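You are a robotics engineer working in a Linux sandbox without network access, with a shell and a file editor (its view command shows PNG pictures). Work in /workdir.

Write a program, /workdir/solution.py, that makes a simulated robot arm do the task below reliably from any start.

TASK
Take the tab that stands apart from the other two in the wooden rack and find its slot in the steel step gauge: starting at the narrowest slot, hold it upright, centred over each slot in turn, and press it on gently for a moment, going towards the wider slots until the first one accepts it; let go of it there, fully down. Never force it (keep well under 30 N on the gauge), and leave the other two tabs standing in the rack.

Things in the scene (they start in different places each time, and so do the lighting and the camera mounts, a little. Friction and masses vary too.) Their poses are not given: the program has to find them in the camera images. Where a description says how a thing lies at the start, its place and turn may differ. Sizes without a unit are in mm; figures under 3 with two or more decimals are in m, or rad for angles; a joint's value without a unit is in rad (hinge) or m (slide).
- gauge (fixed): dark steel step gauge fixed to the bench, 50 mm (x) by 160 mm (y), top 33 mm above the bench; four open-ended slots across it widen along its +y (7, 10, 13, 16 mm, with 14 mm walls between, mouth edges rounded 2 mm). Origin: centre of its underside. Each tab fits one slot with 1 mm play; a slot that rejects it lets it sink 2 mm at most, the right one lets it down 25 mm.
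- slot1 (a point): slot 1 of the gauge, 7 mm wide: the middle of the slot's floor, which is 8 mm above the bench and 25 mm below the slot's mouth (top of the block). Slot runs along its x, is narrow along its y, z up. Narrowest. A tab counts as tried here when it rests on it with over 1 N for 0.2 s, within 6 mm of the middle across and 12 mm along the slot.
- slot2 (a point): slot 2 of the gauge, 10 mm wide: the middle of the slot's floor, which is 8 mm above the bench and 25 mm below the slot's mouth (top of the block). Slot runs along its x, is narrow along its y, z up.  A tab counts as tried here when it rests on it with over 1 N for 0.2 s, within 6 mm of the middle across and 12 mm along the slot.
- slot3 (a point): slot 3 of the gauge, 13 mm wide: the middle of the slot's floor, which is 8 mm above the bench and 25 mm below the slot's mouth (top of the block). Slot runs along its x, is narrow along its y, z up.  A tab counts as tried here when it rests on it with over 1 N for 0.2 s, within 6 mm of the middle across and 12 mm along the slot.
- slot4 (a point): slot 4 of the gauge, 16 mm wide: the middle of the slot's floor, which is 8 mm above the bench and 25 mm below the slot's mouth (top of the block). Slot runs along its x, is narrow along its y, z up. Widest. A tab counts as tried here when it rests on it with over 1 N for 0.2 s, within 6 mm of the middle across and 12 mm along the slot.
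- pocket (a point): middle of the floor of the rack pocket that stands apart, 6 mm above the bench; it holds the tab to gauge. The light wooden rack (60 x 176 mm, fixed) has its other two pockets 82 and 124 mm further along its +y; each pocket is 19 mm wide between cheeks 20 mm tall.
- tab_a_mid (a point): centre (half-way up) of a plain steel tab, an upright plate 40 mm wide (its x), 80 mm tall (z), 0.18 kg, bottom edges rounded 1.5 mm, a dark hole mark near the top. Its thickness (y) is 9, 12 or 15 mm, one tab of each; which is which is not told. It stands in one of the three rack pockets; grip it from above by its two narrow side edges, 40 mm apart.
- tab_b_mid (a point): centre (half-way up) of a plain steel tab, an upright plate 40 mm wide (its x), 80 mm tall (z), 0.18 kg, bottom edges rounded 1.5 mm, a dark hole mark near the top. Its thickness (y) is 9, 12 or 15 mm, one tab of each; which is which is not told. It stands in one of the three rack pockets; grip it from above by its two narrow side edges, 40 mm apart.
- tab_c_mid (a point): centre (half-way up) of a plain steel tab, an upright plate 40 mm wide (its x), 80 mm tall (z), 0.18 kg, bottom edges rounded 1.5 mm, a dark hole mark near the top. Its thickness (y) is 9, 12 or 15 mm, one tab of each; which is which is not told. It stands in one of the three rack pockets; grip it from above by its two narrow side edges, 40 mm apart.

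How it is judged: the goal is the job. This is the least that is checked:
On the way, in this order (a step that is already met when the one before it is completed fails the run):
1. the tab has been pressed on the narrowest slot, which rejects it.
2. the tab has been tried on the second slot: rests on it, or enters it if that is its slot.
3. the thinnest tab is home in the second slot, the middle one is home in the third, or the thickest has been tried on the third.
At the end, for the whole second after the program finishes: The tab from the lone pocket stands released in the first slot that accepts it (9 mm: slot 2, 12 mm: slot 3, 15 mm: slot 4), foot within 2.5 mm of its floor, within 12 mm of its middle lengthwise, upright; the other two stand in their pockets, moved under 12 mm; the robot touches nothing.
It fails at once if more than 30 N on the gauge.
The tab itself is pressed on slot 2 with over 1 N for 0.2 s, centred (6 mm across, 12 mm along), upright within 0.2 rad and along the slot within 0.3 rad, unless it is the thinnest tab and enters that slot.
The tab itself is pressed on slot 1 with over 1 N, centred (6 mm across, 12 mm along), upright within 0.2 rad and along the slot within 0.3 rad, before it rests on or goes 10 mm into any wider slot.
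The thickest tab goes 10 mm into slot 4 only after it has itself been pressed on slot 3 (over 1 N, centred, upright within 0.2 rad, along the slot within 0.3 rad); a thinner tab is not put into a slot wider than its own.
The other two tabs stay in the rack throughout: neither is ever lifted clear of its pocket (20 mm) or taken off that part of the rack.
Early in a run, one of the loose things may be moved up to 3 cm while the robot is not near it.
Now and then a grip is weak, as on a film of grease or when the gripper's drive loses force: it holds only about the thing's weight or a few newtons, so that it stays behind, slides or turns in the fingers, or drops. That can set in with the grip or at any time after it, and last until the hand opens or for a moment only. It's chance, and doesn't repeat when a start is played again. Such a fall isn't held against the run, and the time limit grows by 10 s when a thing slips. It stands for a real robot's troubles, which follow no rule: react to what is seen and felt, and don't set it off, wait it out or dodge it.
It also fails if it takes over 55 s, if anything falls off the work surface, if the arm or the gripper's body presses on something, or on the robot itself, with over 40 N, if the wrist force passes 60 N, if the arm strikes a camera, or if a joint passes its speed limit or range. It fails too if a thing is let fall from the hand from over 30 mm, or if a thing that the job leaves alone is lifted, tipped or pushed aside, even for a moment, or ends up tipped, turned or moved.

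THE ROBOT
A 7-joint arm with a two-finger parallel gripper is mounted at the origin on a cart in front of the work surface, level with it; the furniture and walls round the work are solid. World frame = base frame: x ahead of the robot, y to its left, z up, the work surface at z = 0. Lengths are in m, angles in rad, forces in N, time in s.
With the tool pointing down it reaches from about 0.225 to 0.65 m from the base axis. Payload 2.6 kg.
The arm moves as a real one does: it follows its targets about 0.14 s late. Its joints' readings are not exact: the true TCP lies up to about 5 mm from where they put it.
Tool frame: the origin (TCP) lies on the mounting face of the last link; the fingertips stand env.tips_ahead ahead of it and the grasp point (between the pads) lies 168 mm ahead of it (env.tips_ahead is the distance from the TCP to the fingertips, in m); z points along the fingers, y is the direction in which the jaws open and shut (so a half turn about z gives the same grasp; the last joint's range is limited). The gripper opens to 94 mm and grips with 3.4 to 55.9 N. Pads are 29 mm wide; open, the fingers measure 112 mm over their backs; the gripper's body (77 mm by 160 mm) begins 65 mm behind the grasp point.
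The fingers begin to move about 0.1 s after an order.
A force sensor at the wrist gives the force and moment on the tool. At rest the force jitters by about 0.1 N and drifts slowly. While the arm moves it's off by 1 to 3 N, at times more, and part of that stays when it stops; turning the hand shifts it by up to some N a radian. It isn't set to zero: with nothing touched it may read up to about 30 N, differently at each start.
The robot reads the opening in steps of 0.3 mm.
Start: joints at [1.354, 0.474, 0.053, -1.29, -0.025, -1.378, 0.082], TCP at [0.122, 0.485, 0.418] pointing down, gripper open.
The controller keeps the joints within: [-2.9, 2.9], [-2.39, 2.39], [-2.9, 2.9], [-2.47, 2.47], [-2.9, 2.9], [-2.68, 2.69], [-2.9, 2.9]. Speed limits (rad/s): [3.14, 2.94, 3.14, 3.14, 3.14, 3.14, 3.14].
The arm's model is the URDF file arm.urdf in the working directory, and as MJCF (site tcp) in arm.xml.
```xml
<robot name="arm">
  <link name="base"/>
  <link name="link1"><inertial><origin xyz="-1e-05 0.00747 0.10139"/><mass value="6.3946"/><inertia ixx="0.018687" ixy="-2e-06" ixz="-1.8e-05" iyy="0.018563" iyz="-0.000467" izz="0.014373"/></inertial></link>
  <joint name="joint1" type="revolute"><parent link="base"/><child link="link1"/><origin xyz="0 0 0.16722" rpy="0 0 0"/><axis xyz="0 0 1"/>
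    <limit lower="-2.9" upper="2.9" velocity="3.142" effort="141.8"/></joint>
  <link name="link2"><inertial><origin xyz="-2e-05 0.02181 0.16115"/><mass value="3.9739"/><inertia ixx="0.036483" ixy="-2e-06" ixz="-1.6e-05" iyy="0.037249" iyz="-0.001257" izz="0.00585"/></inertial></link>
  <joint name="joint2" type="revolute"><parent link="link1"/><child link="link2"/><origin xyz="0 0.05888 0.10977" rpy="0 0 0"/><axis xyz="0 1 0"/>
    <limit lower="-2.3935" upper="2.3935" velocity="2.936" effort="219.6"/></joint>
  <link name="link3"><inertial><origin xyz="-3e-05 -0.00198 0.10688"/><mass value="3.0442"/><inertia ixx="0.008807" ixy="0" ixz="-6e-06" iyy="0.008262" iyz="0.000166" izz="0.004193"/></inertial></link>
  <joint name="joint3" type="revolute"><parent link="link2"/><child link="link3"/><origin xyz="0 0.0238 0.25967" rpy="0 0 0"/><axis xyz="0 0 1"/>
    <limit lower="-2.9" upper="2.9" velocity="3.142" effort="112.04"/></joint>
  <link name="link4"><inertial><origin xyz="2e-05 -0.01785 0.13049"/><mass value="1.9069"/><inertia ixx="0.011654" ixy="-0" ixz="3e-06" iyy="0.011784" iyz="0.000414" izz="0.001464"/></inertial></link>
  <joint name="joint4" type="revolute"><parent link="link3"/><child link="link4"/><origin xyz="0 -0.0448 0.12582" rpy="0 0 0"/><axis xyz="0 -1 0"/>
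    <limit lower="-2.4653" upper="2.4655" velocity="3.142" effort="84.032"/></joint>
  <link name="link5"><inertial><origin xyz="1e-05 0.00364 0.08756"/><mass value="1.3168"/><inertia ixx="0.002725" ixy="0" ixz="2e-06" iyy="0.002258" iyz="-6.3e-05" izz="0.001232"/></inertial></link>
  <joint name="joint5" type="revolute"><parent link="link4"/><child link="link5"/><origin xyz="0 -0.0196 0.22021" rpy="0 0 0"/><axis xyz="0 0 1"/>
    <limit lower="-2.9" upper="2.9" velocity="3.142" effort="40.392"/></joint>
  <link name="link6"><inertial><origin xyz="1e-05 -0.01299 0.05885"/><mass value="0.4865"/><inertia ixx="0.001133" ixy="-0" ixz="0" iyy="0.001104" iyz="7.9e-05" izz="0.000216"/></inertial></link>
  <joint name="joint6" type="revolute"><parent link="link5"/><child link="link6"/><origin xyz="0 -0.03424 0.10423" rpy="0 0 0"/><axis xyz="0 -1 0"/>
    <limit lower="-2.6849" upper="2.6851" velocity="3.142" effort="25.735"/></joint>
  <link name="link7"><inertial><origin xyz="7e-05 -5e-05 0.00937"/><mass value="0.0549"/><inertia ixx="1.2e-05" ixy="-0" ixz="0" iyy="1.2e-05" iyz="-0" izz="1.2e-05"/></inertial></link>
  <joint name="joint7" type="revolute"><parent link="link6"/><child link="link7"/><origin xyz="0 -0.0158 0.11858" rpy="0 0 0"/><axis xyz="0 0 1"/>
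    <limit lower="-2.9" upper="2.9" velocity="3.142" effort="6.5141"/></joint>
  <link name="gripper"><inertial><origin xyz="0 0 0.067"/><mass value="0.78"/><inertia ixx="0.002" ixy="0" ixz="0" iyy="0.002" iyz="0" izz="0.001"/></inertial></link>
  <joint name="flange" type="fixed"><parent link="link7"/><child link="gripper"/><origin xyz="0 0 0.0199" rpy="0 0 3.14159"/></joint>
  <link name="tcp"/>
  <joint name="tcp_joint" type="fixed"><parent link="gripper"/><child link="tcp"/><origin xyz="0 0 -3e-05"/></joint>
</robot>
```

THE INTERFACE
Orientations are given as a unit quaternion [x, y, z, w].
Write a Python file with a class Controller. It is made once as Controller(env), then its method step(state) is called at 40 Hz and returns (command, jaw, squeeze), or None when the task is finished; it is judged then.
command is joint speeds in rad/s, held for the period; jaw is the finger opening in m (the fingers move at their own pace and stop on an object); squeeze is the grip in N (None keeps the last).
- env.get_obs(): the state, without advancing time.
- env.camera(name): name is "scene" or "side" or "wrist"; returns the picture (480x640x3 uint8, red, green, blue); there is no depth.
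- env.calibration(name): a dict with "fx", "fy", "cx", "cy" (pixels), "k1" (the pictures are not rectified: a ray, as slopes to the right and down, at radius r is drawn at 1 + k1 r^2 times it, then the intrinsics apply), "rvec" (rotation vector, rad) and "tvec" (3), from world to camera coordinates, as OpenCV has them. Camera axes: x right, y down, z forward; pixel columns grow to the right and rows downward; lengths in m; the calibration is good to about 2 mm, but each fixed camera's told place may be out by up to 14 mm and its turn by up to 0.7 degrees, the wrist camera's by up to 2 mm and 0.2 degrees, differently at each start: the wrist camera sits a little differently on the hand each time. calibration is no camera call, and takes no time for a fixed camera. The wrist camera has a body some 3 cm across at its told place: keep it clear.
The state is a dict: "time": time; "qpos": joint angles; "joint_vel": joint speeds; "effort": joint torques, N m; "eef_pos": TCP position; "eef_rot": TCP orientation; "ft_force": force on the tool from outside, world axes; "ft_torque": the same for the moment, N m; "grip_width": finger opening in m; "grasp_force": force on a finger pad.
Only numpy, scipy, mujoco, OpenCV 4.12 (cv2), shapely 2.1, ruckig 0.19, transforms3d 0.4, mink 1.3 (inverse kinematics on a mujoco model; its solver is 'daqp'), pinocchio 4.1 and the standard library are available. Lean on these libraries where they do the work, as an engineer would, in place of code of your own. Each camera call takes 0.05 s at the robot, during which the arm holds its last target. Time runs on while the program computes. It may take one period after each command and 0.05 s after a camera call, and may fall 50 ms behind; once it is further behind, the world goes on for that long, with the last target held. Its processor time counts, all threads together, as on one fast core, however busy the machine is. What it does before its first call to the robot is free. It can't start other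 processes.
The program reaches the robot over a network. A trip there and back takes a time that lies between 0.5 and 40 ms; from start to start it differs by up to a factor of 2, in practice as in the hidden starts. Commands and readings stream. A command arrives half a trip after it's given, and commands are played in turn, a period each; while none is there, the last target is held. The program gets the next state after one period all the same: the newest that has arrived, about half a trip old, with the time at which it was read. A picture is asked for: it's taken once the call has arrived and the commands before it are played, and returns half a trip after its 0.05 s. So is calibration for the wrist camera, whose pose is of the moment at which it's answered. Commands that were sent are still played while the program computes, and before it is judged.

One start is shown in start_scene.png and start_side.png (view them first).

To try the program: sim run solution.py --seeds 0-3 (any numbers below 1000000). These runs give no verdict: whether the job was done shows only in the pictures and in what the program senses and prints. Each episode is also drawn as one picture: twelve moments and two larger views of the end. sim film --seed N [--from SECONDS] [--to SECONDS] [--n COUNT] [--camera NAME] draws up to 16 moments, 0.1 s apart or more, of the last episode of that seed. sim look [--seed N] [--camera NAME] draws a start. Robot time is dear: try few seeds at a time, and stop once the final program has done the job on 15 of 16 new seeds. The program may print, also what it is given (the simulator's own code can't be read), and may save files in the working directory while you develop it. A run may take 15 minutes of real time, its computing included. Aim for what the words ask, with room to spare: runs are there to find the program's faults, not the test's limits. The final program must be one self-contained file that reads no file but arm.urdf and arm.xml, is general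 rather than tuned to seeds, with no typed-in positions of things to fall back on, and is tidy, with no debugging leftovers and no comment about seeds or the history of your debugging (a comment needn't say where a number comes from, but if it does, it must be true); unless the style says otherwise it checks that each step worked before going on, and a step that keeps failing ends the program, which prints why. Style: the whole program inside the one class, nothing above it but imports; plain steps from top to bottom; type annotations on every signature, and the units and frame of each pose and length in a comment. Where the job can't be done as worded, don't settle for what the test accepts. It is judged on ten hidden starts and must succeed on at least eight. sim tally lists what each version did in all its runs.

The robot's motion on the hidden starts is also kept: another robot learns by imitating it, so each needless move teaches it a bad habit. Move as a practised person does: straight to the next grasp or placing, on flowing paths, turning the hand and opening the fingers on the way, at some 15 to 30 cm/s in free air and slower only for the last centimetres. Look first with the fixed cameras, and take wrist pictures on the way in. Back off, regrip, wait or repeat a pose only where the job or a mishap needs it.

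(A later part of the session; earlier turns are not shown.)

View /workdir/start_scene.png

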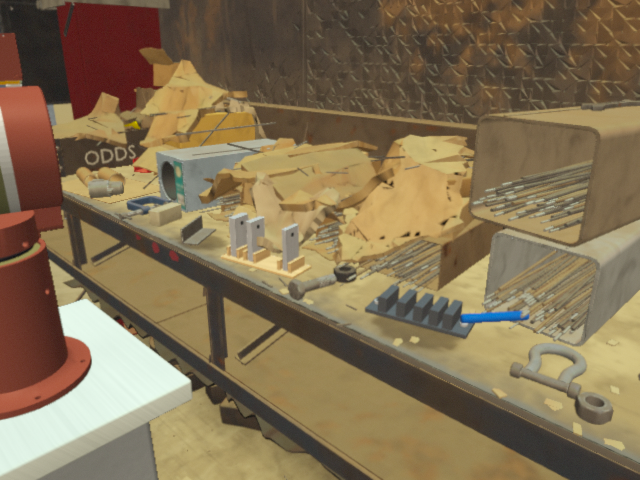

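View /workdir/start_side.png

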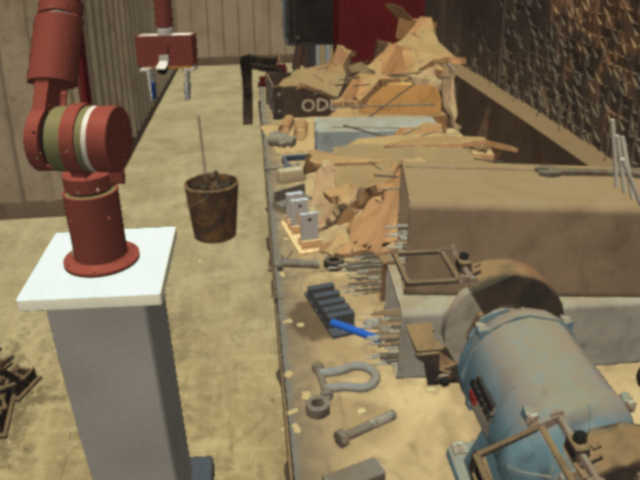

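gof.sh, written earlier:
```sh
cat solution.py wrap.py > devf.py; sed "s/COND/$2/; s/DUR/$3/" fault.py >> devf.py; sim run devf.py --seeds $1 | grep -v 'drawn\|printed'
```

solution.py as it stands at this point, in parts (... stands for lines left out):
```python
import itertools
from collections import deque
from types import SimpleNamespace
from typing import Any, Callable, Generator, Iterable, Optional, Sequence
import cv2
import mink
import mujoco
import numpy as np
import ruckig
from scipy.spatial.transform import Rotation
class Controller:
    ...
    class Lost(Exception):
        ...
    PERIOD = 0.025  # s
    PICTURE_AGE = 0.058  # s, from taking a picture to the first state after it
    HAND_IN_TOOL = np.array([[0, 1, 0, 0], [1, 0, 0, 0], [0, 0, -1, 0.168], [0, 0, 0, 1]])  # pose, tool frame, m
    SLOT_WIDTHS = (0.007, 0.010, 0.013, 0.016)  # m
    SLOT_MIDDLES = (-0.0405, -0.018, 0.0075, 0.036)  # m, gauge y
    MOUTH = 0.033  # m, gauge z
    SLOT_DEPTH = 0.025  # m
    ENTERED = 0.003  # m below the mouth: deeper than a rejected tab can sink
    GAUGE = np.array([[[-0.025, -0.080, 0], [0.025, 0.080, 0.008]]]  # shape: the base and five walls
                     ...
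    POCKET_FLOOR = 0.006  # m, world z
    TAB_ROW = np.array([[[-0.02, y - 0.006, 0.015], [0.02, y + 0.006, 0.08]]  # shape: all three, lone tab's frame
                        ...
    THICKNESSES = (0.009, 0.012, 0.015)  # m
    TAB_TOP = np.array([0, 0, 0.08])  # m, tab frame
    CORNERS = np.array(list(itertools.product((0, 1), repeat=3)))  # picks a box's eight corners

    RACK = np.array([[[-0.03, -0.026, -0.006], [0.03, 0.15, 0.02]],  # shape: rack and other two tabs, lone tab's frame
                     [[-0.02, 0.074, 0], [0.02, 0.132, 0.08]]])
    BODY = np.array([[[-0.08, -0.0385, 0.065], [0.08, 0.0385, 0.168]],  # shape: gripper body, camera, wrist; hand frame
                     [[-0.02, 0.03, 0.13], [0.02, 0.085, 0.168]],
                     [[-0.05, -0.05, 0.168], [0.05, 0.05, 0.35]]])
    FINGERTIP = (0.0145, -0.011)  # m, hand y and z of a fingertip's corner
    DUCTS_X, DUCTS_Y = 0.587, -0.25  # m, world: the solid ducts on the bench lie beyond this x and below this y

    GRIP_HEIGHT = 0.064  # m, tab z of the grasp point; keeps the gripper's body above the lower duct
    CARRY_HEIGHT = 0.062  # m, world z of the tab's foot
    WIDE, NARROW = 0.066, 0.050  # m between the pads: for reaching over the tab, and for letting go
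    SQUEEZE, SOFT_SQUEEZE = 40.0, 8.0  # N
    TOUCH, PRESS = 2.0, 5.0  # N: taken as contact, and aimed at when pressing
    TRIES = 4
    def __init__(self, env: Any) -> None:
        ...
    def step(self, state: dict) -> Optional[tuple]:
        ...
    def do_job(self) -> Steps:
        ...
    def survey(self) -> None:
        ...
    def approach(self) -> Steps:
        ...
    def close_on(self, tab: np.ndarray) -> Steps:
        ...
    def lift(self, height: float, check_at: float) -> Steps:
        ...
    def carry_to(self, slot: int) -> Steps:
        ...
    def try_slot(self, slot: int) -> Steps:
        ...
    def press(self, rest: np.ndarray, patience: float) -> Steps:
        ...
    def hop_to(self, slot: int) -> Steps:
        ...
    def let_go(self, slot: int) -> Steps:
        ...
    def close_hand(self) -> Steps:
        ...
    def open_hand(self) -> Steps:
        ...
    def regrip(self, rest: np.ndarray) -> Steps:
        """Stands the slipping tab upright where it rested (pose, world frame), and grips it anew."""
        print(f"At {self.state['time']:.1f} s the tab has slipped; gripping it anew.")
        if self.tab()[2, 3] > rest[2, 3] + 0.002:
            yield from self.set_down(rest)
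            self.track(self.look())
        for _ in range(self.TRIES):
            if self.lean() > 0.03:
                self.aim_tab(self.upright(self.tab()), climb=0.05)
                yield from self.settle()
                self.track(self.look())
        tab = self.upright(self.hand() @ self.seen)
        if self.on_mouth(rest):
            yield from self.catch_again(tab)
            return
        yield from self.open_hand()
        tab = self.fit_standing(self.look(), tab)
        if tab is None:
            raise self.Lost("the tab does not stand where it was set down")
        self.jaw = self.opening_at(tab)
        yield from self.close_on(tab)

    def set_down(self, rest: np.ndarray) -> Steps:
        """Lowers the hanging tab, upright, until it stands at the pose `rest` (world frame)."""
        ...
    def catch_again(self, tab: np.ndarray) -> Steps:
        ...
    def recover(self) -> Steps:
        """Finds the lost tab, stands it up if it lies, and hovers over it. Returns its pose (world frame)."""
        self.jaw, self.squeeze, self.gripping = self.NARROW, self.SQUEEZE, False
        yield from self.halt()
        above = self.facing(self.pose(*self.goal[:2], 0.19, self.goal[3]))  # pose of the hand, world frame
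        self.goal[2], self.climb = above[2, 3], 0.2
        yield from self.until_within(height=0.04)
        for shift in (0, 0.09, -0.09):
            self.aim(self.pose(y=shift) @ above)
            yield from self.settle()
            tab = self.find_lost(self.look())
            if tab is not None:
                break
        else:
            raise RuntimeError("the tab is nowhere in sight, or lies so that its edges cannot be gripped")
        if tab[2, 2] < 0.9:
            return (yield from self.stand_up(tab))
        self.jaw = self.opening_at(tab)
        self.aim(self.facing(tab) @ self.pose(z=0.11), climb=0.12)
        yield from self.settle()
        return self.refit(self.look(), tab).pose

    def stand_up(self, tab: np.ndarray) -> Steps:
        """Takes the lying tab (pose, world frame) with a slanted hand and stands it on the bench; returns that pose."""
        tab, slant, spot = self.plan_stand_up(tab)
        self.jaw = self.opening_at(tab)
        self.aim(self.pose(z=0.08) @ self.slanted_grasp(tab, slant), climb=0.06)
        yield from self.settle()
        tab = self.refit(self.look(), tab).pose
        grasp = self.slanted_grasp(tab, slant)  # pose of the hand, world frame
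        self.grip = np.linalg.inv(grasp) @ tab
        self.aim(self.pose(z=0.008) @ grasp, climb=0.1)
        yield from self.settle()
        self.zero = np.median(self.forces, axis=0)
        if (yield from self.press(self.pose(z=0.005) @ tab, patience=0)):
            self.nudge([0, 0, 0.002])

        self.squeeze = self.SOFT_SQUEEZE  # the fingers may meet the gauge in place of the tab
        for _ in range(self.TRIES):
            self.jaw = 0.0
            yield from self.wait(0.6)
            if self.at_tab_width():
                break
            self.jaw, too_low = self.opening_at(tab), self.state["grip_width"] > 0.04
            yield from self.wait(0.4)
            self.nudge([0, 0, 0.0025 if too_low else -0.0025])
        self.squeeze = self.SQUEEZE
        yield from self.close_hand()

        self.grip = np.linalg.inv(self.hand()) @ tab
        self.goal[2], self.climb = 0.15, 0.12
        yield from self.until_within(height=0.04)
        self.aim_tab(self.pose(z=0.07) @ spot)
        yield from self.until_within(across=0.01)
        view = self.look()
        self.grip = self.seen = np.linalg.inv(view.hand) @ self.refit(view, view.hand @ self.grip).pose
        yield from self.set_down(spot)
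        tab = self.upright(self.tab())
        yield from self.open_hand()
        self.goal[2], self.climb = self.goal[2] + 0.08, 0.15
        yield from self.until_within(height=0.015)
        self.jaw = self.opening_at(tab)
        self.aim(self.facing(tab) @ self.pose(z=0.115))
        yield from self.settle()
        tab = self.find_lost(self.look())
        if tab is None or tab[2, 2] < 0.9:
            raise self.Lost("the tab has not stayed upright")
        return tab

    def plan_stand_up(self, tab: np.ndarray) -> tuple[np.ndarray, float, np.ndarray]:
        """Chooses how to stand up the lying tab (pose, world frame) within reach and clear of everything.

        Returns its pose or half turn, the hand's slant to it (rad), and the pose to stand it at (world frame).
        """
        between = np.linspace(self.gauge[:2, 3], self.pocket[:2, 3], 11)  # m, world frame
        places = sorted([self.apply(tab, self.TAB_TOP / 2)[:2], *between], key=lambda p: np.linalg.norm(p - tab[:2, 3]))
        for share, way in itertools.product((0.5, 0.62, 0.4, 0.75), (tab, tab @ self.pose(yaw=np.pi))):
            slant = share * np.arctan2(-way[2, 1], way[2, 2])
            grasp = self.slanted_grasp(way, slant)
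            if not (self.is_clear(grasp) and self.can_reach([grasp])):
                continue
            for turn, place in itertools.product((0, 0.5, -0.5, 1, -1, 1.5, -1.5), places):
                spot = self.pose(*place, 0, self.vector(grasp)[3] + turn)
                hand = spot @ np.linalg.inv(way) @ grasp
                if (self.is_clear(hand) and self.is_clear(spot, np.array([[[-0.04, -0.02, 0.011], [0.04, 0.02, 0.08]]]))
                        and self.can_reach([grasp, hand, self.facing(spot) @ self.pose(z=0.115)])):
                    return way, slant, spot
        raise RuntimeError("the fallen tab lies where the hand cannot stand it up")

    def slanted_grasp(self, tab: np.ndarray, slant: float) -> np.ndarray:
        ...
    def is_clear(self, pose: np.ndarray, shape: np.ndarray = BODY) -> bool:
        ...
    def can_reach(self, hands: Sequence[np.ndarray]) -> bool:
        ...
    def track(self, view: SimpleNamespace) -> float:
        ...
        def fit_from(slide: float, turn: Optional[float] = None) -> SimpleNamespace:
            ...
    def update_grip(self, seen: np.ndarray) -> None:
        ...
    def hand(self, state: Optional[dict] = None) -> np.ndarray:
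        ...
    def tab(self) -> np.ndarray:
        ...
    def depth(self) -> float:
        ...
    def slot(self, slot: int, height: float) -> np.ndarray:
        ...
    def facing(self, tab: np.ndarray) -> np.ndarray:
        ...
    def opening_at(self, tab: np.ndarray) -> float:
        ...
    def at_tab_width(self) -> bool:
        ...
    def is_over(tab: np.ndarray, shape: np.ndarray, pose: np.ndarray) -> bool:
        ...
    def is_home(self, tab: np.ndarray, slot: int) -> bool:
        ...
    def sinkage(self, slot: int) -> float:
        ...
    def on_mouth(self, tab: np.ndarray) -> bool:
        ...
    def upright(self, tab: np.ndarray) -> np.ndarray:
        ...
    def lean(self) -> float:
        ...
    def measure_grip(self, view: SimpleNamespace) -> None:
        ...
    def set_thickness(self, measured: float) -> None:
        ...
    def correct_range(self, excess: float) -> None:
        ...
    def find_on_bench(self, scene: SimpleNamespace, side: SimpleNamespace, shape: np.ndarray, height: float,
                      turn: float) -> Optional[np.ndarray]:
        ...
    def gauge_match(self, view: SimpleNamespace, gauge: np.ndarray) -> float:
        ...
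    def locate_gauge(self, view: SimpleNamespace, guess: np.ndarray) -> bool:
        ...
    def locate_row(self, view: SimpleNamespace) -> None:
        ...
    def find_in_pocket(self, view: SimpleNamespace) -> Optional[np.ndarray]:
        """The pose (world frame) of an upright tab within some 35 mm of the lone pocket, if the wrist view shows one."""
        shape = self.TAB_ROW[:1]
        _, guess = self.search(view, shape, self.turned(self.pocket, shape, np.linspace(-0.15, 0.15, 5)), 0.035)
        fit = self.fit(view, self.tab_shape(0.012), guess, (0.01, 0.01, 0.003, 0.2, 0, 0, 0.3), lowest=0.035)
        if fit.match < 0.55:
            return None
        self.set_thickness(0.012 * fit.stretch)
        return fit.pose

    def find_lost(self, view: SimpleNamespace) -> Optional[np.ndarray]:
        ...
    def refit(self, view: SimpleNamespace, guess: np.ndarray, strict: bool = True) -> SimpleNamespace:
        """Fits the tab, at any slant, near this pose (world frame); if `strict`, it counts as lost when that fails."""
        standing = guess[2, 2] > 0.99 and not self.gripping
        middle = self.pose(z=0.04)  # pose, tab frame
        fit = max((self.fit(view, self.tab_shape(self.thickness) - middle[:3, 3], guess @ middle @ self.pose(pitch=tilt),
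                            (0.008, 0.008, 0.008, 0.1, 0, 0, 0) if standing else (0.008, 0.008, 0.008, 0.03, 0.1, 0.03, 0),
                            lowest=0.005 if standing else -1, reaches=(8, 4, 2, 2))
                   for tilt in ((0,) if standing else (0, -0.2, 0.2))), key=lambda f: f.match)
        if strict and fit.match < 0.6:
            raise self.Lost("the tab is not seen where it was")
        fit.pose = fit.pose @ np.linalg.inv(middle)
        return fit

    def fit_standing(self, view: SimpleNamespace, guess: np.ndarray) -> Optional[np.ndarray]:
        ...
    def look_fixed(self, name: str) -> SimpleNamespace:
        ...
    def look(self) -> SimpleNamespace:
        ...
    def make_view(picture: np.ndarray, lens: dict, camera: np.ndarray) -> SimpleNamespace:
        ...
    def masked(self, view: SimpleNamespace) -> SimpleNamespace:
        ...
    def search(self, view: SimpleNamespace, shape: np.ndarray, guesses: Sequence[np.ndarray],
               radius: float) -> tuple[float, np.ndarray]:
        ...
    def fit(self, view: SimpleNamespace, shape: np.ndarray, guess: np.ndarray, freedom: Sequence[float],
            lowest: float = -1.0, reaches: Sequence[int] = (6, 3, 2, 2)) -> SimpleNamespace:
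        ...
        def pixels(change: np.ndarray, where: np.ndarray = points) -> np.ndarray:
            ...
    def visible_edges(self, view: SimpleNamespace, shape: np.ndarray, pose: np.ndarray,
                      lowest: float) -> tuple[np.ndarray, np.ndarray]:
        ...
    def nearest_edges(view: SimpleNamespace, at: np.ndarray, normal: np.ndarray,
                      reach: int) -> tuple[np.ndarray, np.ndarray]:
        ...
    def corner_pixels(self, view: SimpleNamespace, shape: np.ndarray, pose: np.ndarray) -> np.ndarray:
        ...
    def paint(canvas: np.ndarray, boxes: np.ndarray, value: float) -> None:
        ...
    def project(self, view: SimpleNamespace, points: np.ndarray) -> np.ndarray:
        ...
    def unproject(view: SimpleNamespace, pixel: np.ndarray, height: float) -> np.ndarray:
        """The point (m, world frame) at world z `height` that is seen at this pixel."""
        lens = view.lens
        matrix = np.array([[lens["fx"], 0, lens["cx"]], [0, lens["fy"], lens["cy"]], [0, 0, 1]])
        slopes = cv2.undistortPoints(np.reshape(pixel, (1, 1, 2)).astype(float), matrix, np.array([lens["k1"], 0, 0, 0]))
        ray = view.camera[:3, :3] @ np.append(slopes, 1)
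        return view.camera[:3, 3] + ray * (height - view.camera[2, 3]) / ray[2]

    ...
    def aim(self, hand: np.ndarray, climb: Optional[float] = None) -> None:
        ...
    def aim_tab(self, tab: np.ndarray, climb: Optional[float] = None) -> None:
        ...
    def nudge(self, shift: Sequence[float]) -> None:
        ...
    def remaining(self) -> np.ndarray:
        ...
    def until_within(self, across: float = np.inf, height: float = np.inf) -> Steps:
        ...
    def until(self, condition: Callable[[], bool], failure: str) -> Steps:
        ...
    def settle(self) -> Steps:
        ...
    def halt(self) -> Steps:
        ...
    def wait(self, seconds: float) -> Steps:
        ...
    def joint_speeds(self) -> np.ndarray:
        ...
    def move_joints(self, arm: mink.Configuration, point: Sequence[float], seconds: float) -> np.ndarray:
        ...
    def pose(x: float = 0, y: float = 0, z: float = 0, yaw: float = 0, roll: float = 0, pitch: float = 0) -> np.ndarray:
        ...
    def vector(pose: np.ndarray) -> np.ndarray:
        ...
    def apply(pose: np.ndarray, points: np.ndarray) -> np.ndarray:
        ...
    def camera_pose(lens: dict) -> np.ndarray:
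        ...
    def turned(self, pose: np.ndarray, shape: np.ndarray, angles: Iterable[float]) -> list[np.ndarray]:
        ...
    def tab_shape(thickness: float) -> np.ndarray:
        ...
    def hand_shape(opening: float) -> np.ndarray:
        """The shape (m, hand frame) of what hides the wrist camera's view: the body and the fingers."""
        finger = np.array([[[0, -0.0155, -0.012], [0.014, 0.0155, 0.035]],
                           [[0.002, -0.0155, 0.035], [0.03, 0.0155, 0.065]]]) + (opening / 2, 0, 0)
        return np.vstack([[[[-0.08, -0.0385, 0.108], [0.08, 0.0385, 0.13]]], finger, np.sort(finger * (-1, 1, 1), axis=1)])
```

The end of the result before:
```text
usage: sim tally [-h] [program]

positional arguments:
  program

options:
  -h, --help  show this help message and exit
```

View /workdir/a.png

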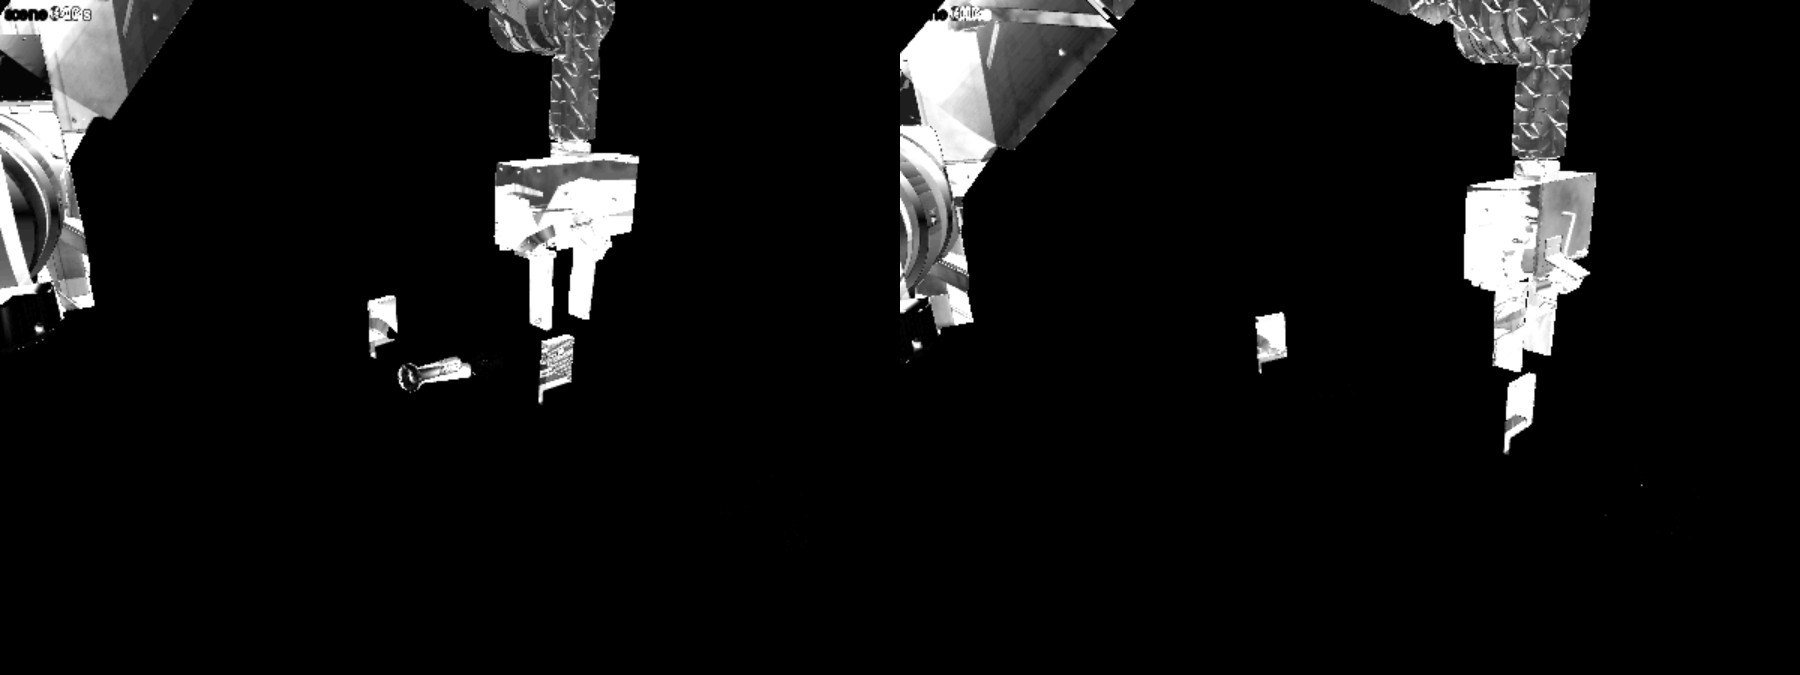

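```bash
cd /workdir && sim film --seed 12 --from 5 --to 20 --n 16 --camera scene;  sim film --seed 8 --from 0 --to 30 --n 16 --camera scene; python -c "
import cv2,glob
for f in glob.glob('pics/part_[56]_*'): print(f,cv2.imread(f).shape)"
```

```text
picture: /workdir/pics/part_5_12.png
picture: /workdir/pics/part_6_8.png
pics/part_5_12.png (900, 1200, 3)
pics/part_6_8.png (900, 1200, 3)
```

```bash
cd /workdir && python -c "
import cv2,numpy as np
a=cv2.imread('pics/part_5_12.png'); t=[cv2.resize(a[r*225+85:r*225+160,c*300+105:c*300+225],None,fx=3.5,fy=3.5,interpolation=cv2.INTER_CUBIC) for r in range(4) for c in range(4)]
cv2.imwrite('a.png',np.vstack([np.hstack(t[i:i+4]) for i in range(0,16,4)]))
a=cv2.imread('pics/part_6_8.png'); t=[cv2.resize(a[r*225+85:r*225+200,c*300+120:c*300+300],None,fx=2.4,fy=2.4,interpolation=cv2.INTER_CUBIC) for r in range(4) for c in range(4)]
cv2.imwrite('b.png',np.vstack([np.hstack(t[i:i+4]) for i in range(0,16,4)]))"
```

View /workdir/a.png

View /workdir/b.png

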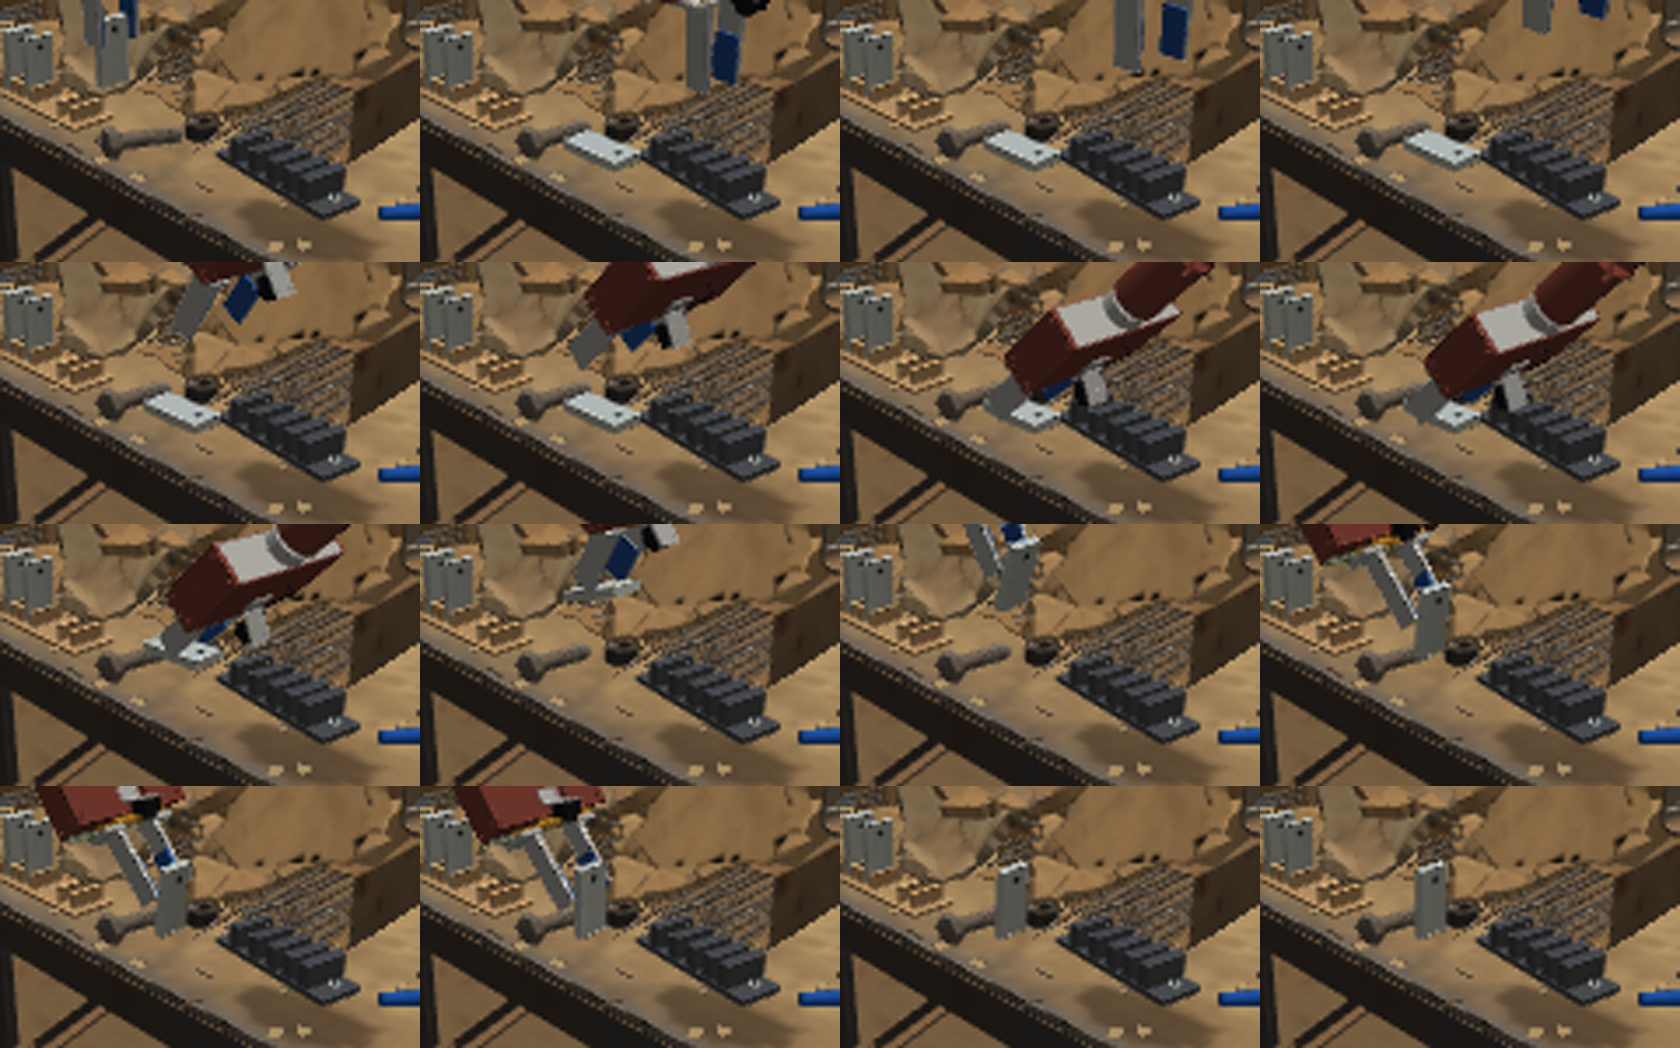

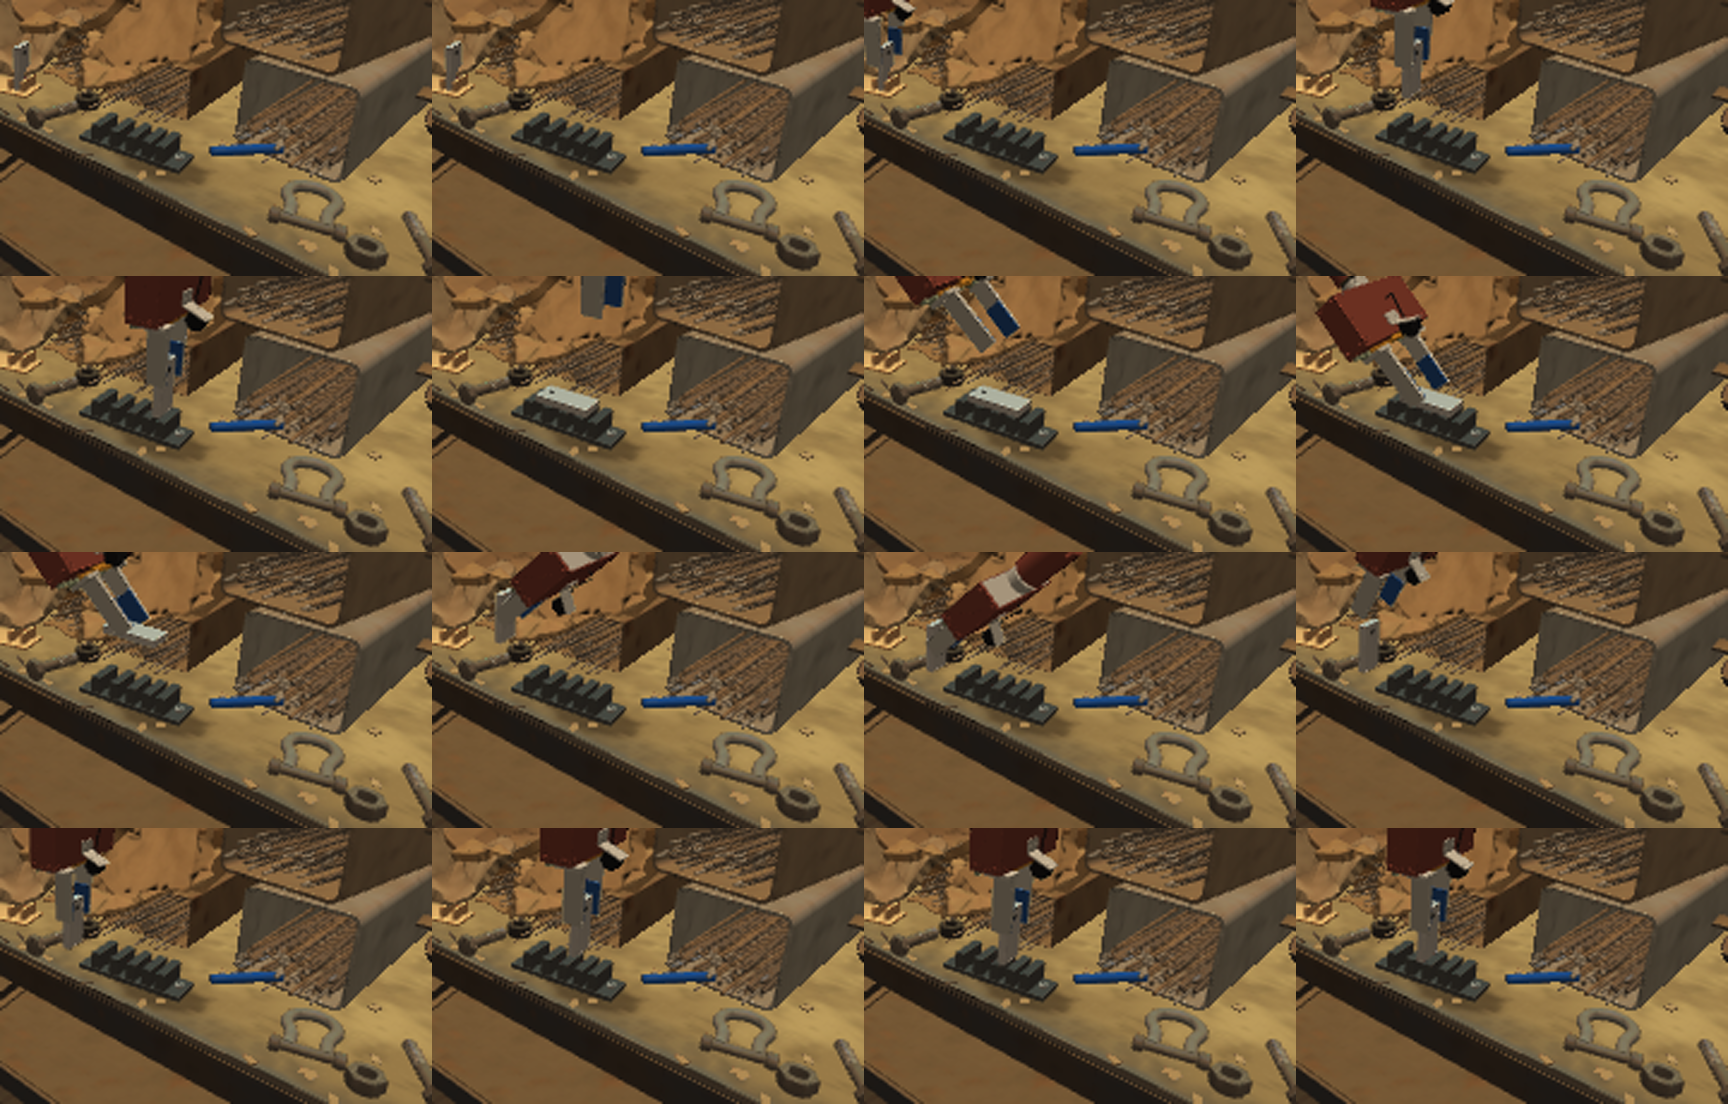

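```bash
cd /workdir && ls data old | head -60; cat wrap.py; cat off.py ed.py; python -c "
import pickle,glob,cv2,numpy as np
from solution import Controller as C
o=[]
for i,ks in (('7721772',(7,11)),('7718305',(7,8,11))):
    L,P,T,m=pickle.load(open(glob.glob('data/r_*%s.pkl'%i)[0],'rb'))
    for k in ks:
        v=C.make_view(P[k]['im'],{},np.eye(4)); o.append((v.steel*255).astype('uint8'))
L,P,T,m=pickle.load(open(glob.glob('data/r_*7718305.pkl')[0],'rb'))
v=C.make_view(P[0]['im'],{},np.eye(4)); o.append((v.steel*255).astype('uint8'))
cv2.imwrite('a.png',np.vstack([np.hstack(o[:3]),np.hstack(o[3:])]))"
```

View /workdir/a.png

```text
data:
p0_1799215017384.pkl
p0_1799215019090.pkl
p0_1799215171202.pkl
p0_1799215172927.pkl
p0_1799215173155.pkl
p0_1799215173331.pkl
p0_1799215177853.pkl
p0_1799215179072.pkl
p0_1799215179375.pkl
p0_1799215180827.pkl
p0_1799215184593.pkl
p0_1799215185948.pkl
p0_1799215186130.pkl
p0_1799215187085.pkl
p0_1799216793592.pkl
p0_1799216793818.pkl
p1_1799215136157.pkl
p1_1799215136494.pkl
p1_1799215137725.pkl
r_1799217638191.pkl
r_1799217641384.pkl
r_1799217645255.pkl
r_1799217718305.pkl
r_1799217721772.pkl

old:
r_1799215506585.pkl
r_1799215509970.pkl
r_1799215515272.pkl
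r_1799215935729.pkl
r_1799215936050.pkl
r_1799215936557.pkl
r_1799215936932.pkl
r_1799216044250.pkl
r_1799216050869.pkl
r_1799216054052.pkl
r_1799216054314.pkl
r_1799216306986.pkl
r_1799216308430.pkl
r_1799216310994.pkl
r_1799216312043.pkl
r_1799216328096.pkl
r_1799216332061.pkl
r_1799216337517.pkl
r_1799216343863.pkl
r_1799216543484.pkl
r_1799216543785.pkl
r_1799216545622.pkl
r_1799216549260.pkl
r_1799216575230.pkl
r_1799216581191.pkl
r_1799216581263.pkl
r_1799216581979.pkl
r_1799216606802.pkl
r_1799216607882.pkl
r_1799217192412.pkl
r_1799217194921.pkl
r_1799217197763.pkl
r_1799217208579.pkl

import pickle as _p, time as _t
_B=Controller
def _f(x):
    if getattr(x,'shape',0)==(4,4): return str(np.round(_B.vector(x)*[1e3,1e3,1e3,57.3,57.3,57.3],1).tolist())
    if isinstance(x,SimpleNamespace): return '%s m%.2f s%.3f'%(_f(x.pose),x.match,x.stretch) if hasattr(x,'match') else ''
    if isinstance(x,(float,np.floating)): return '%.4f'%x
    return str(x)
class Controller(_B):
    def __init__(s,env):
        s.L=[];s.P=[];s.T=[];s.tag=''
        super().__init__(env)
    def say(s,*a): s.T.append('%.2f '%s.state['time']+' '.join(_f(x) for x in a))
    def make_view(s,picture,lens,camera):
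        s.P.append(dict(im=picture,lens=lens,camera=camera,state=s.state,tag=s.tag,grip=s.grip.copy(),gauge=s.gauge.copy(),thick=s.thickness)); s.say('PIC',len(s.P)-1)
        return _B.make_view(picture,lens,camera)
    def fit(s,view,shape,*a,**k):
        r=super().fit(view,shape,*a,**k); s.say('   fit','G' if shape is s.GAUGE else 't%.0f'%(shape[0,1,1]*2e3),r); return r
    def track(s,v):
        r=super().track(v); s.say('!track' if r else 'track',r,s.grip,round(s.state['grasp_force'],1)); return r
    def correct_range(s,e): s.say('range',e); super().correct_range(e)
    def step(s,st):
        try: r=super().step(st)
        except Exception:
            import traceback; traceback.print_exc(); print(traceback.format_exc()); r=None
        s.L.append((st,np.array(s.path.current_position),s.vector(s.hand(st)),s.tag,s.gripping))
        if r is None:
            n='data/r_%d.pkl'%(_t.time()*1000); print(n, 'minGF %.1f'%min([l[0]['grasp_force'] for l in s.L if l[4]]+[99]), '|'.join(x for x in s.T if ' range' in x or '<press' in x or '!' in x))
            _p.dump((s.L,s.P,s.T,s.mount),open(n,'wb'))
        return r
import inspect as _i
def _w(n,g):
    def f(s,*a,**k):
        old=s.tag; s.tag=n; s.say('>'+n,*a); r=yield from g(s,*a,**k); s.say('<'+n,r,*([round(s.depth()*1e3,1)] if n=='press' else [])); s.tag=old; return r
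    return f
for _n,_g in list(vars(_B).items()):
    if _i.isgeneratorfunction(_g) and _n not in('wait','until_within','do_job','settle'): setattr(Controller,_n,_w(_n,_g))
import pickle,glob,numpy as np,time,cv2
from solution import Controller as C
cv2.setNumThreads(1)
c=C.__new__(C)
def f(T): return str(np.round(C.vector(T)*[1e3,1e3,1e3,57.3,57.3,57.3],1).tolist())
def fixed():
    for n in sorted(glob.glob('data/p0*')):
        d=pickle.load(open(n,'rb')); yield [C.make_view(d[k][0],d[k][1],C.camera_pose(d[k][1])) for k in('scene','side')]
    for n in sorted(glob.glob('data/r_*')):
        P=pickle.load(open(n,'rb'))[1]; yield [C.make_view(p['im'],p['lens'],p['camera']) for p in P[:2]]
s=open('solution.py').read()
def rep(a,b):
    global s
    assert s.count(a)==1,(s.count(a),a)
    s=s.replace(a,b)
def between(a,b,new):
    global s
    i=s.index(a); j=s.index(b,i); s=s[:i]+new+s[j:]
def save(): open('solution.py','w').write(s)
```

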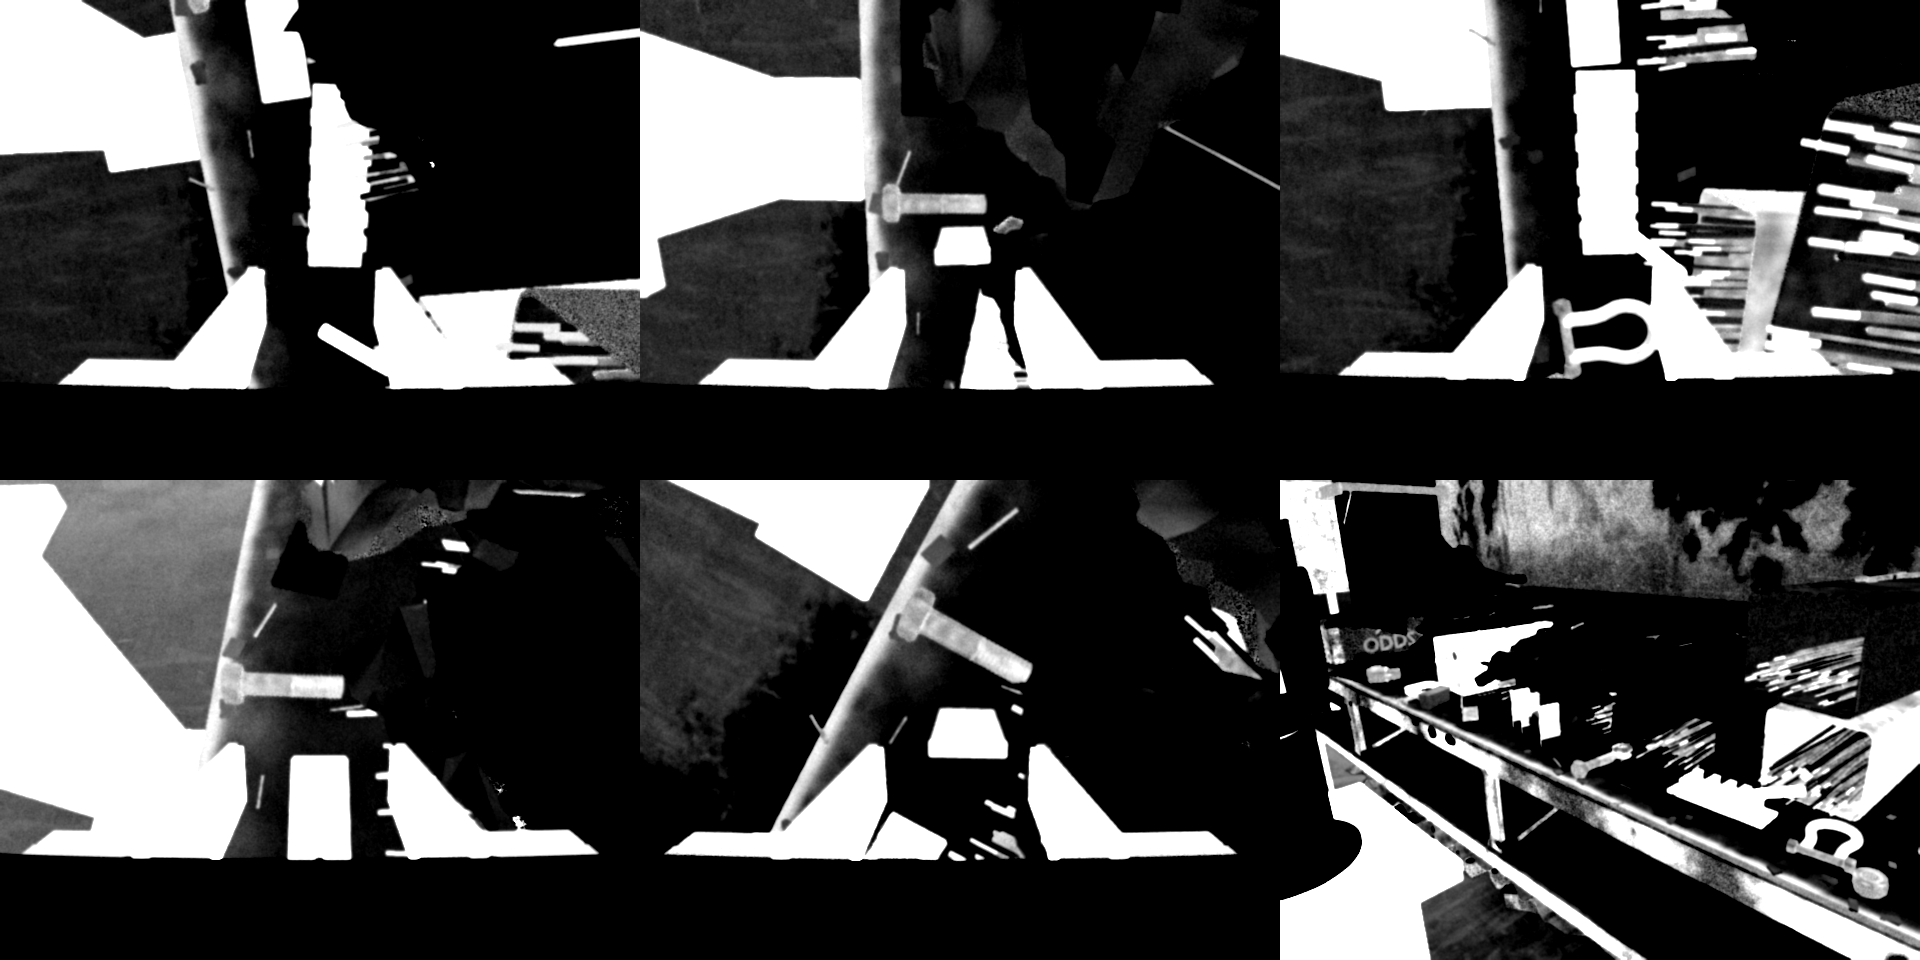

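```bash
cd /workdir && cat > e.py <<'EOF'
from ed import *
import ed
rep('''        tab, slant, spot = self.plan_stand_up(tab)
        self.jaw = self.opening_at(tab)
''','''        self.jaw = self.opening_at(tab)
        self.aim(self.pose(*(0.6 * self.gauge + 0.4 * self.pocket)[:2, 3], 0.19))
        yield from self.settle()
        tab, slant, spot = self.plan_stand_up(tab, self.bare_places(self.look(), tab))
''')
rep('''    def plan_stand_up(self, tab: np.ndarray) -> tuple[np.ndarray, float, np.ndarray]:
        """Chooses how to stand up the lying tab (pose, world frame) within reach and clear of everything.

        Returns its pose or half turn, the hand's slant to it (rad), and the pose to stand it at (world frame).
        """
        between = np.linspace(self.gauge[:2, 3], self.pocket[:2, 3], 11)  # m, world frame
        places = sorted([self.apply(tab, self.TAB_TOP / 2)[:2], *between], key=lambda p: np.linalg.norm(p - tab[:2, 3]))
''','''    def bare_places(self, view: SimpleNamespace, tab: np.ndarray) -> np.ndarray:
        """Places (m, world x-y) between gauge and rack with nothing there but the lying tab (pose, world frame)."""
        clutter = (view.steel > 0.5).astype(np.float32)
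        self.paint(clutter, self.corner_pixels(view, self.tab_shape(self.thickness) + [[-0.003], [0.003]], tab), 0.0)
        places = np.linspace(self.gauge[:2, 3], self.pocket[:2, 3], 25)
        patch = np.array(list(itertools.product(np.linspace(-0.028, 0.028, 29), np.linspace(-0.024, 0.024, 25))))  # m
        pixels = self.project(view, np.insert(places[:, None] + patch, 2, 0.008, axis=-1))
        shares = cv2.remap(clutter, np.float32(pixels), None, cv2.INTER_NEAREST, borderValue=1).mean(1)
        return places[np.argsort(shares)[:max(4, np.sum(shares < 0.02))]]

    def plan_stand_up(self, tab: np.ndarray, places: np.ndarray) -> tuple[np.ndarray, float, np.ndarray]:
        """Chooses how to stand up the lying tab (pose, world frame) at one of the places (m, world x-y).

        Returns its pose or half turn, the hand's slant to it (rad), and the pose to stand it at (world frame).
        """
''')
rep("0.587, -0.25","0.585, -0.25")
rep('''"""The pose (world frame) of an upright tab within some 35 mm of the lone pocket, if the wrist view shows one."""''','''"""The pose (world frame) of a tab standing within some 35 mm of the lone pocket, if the view shows one."""''')
rep('''        fit = max((self.fit(view, self.tab_shape(self.thickness) - middle[:3, 3], guess @ middle @ self.pose(pitch=tilt),
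                            (0.008, 0.008, 0.008, 0.1, 0, 0, 0) if standing else (0.008, 0.008, 0.008, 0.03, 0.1, 0.03, 0),
''','''        shape = self.tab_shape(self.thickness) - middle[:3, 3]
        freedom = (0.008, 0.008, 0.008) + ((0.1, 0, 0, 0) if standing else (0.03, 0.1, 0.03, 0))
        fit = max((self.fit(view, shape, guess @ middle @ self.pose(pitch=tilt), freedom,
''')
rep('''        slopes = cv2.undistortPoints(np.reshape(pixel, (1, 1, 2)).astype(float), matrix, np.array([lens["k1"], 0, 0, 0]))
''','''        distortion = np.array([lens["k1"], 0, 0, 0])
        slopes = cv2.undistortPoints(np.reshape(pixel, (1, 1, 2)).astype(float), matrix, distortion)
''')
rep('''        return np.vstack([[[[-0.08, -0.0385, 0.108], [0.08, 0.0385, 0.13]]], finger, np.sort(finger * (-1, 1, 1), axis=1)])
''','''        body = np.array([[[-0.08, -0.0385, 0.108], [0.08, 0.0385, 0.13]]])
        return np.vstack([body, finger, np.sort(finger * (-1, 1, 1), axis=1)])
''')
ed.save()
EOF
python e.py; awk 'length>120{print FILENAME": "FNR}' solution.py; python -m pyflakes solution.py; mv data/r_* old/
python - <<'EOF'
import pickle,glob,numpy as np
from solution import Controller as C
c=C.__new__(C)
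L,P,T,m=pickle.load(open('old/r_1799217721772.pkl','rb'))
p=P[11]; v=C.make_view(p['im'],p['lens'],p['camera']); c.gauge=P[18]['gauge']; c.pocket=C.pose(.445,.048,.005); c.thickness=.012
print(C.vector(c.hand(p['state'])))
print(c.bare_places(v,C.pose(.470,-.079,0,.05)).round(3))
EOF
sh gof.sh 8 "s.tag=='press' and s.depth()>-0.0005" 1.2
```

```text
[ 0.46903891 -0.06846752  0.19093388  0.02597806 -0.00128955 -0.00222732]
[[ 0.478 -0.105]
 [ 0.445  0.048]
 [ 0.447  0.037]
 [ 0.45   0.026]
 [ 0.454  0.004]
 [ 0.452  0.015]
 [ 0.459 -0.017]
 [ 0.457 -0.007]
 [ 0.48  -0.116]
 [ 0.475 -0.094]]
seed 8: ran (20.01 s, 0.35 s of it while the program computed)
  peaks (forces smoothed over 0.04 s; joint_speed as a share of its limit): {'wrist_N': 7.75, 'joint_speed': 0.32}
    FAULT at 7.875
    At 8.8 s the tab has slipped; gripping it anew.
    The 12 mm tab stands in slot 3.
    data/r_1799218090026.pkl minGF 0.0 7.05 range 0.0035|8.75 <press False 4.5000|8.81 !track 0.0054 [-0.6, 0.3, -54.3, -0.4, -0.1, 0.1] 0.0000|8.81 range -0.0006|11.36 <press True 0.3000|11.42 range 0.0001|13.57 <press True 1.1000|13.62 range 0.0000|16.02 <press False 4.6000|17.70 <press True 24.8000
1 run
```

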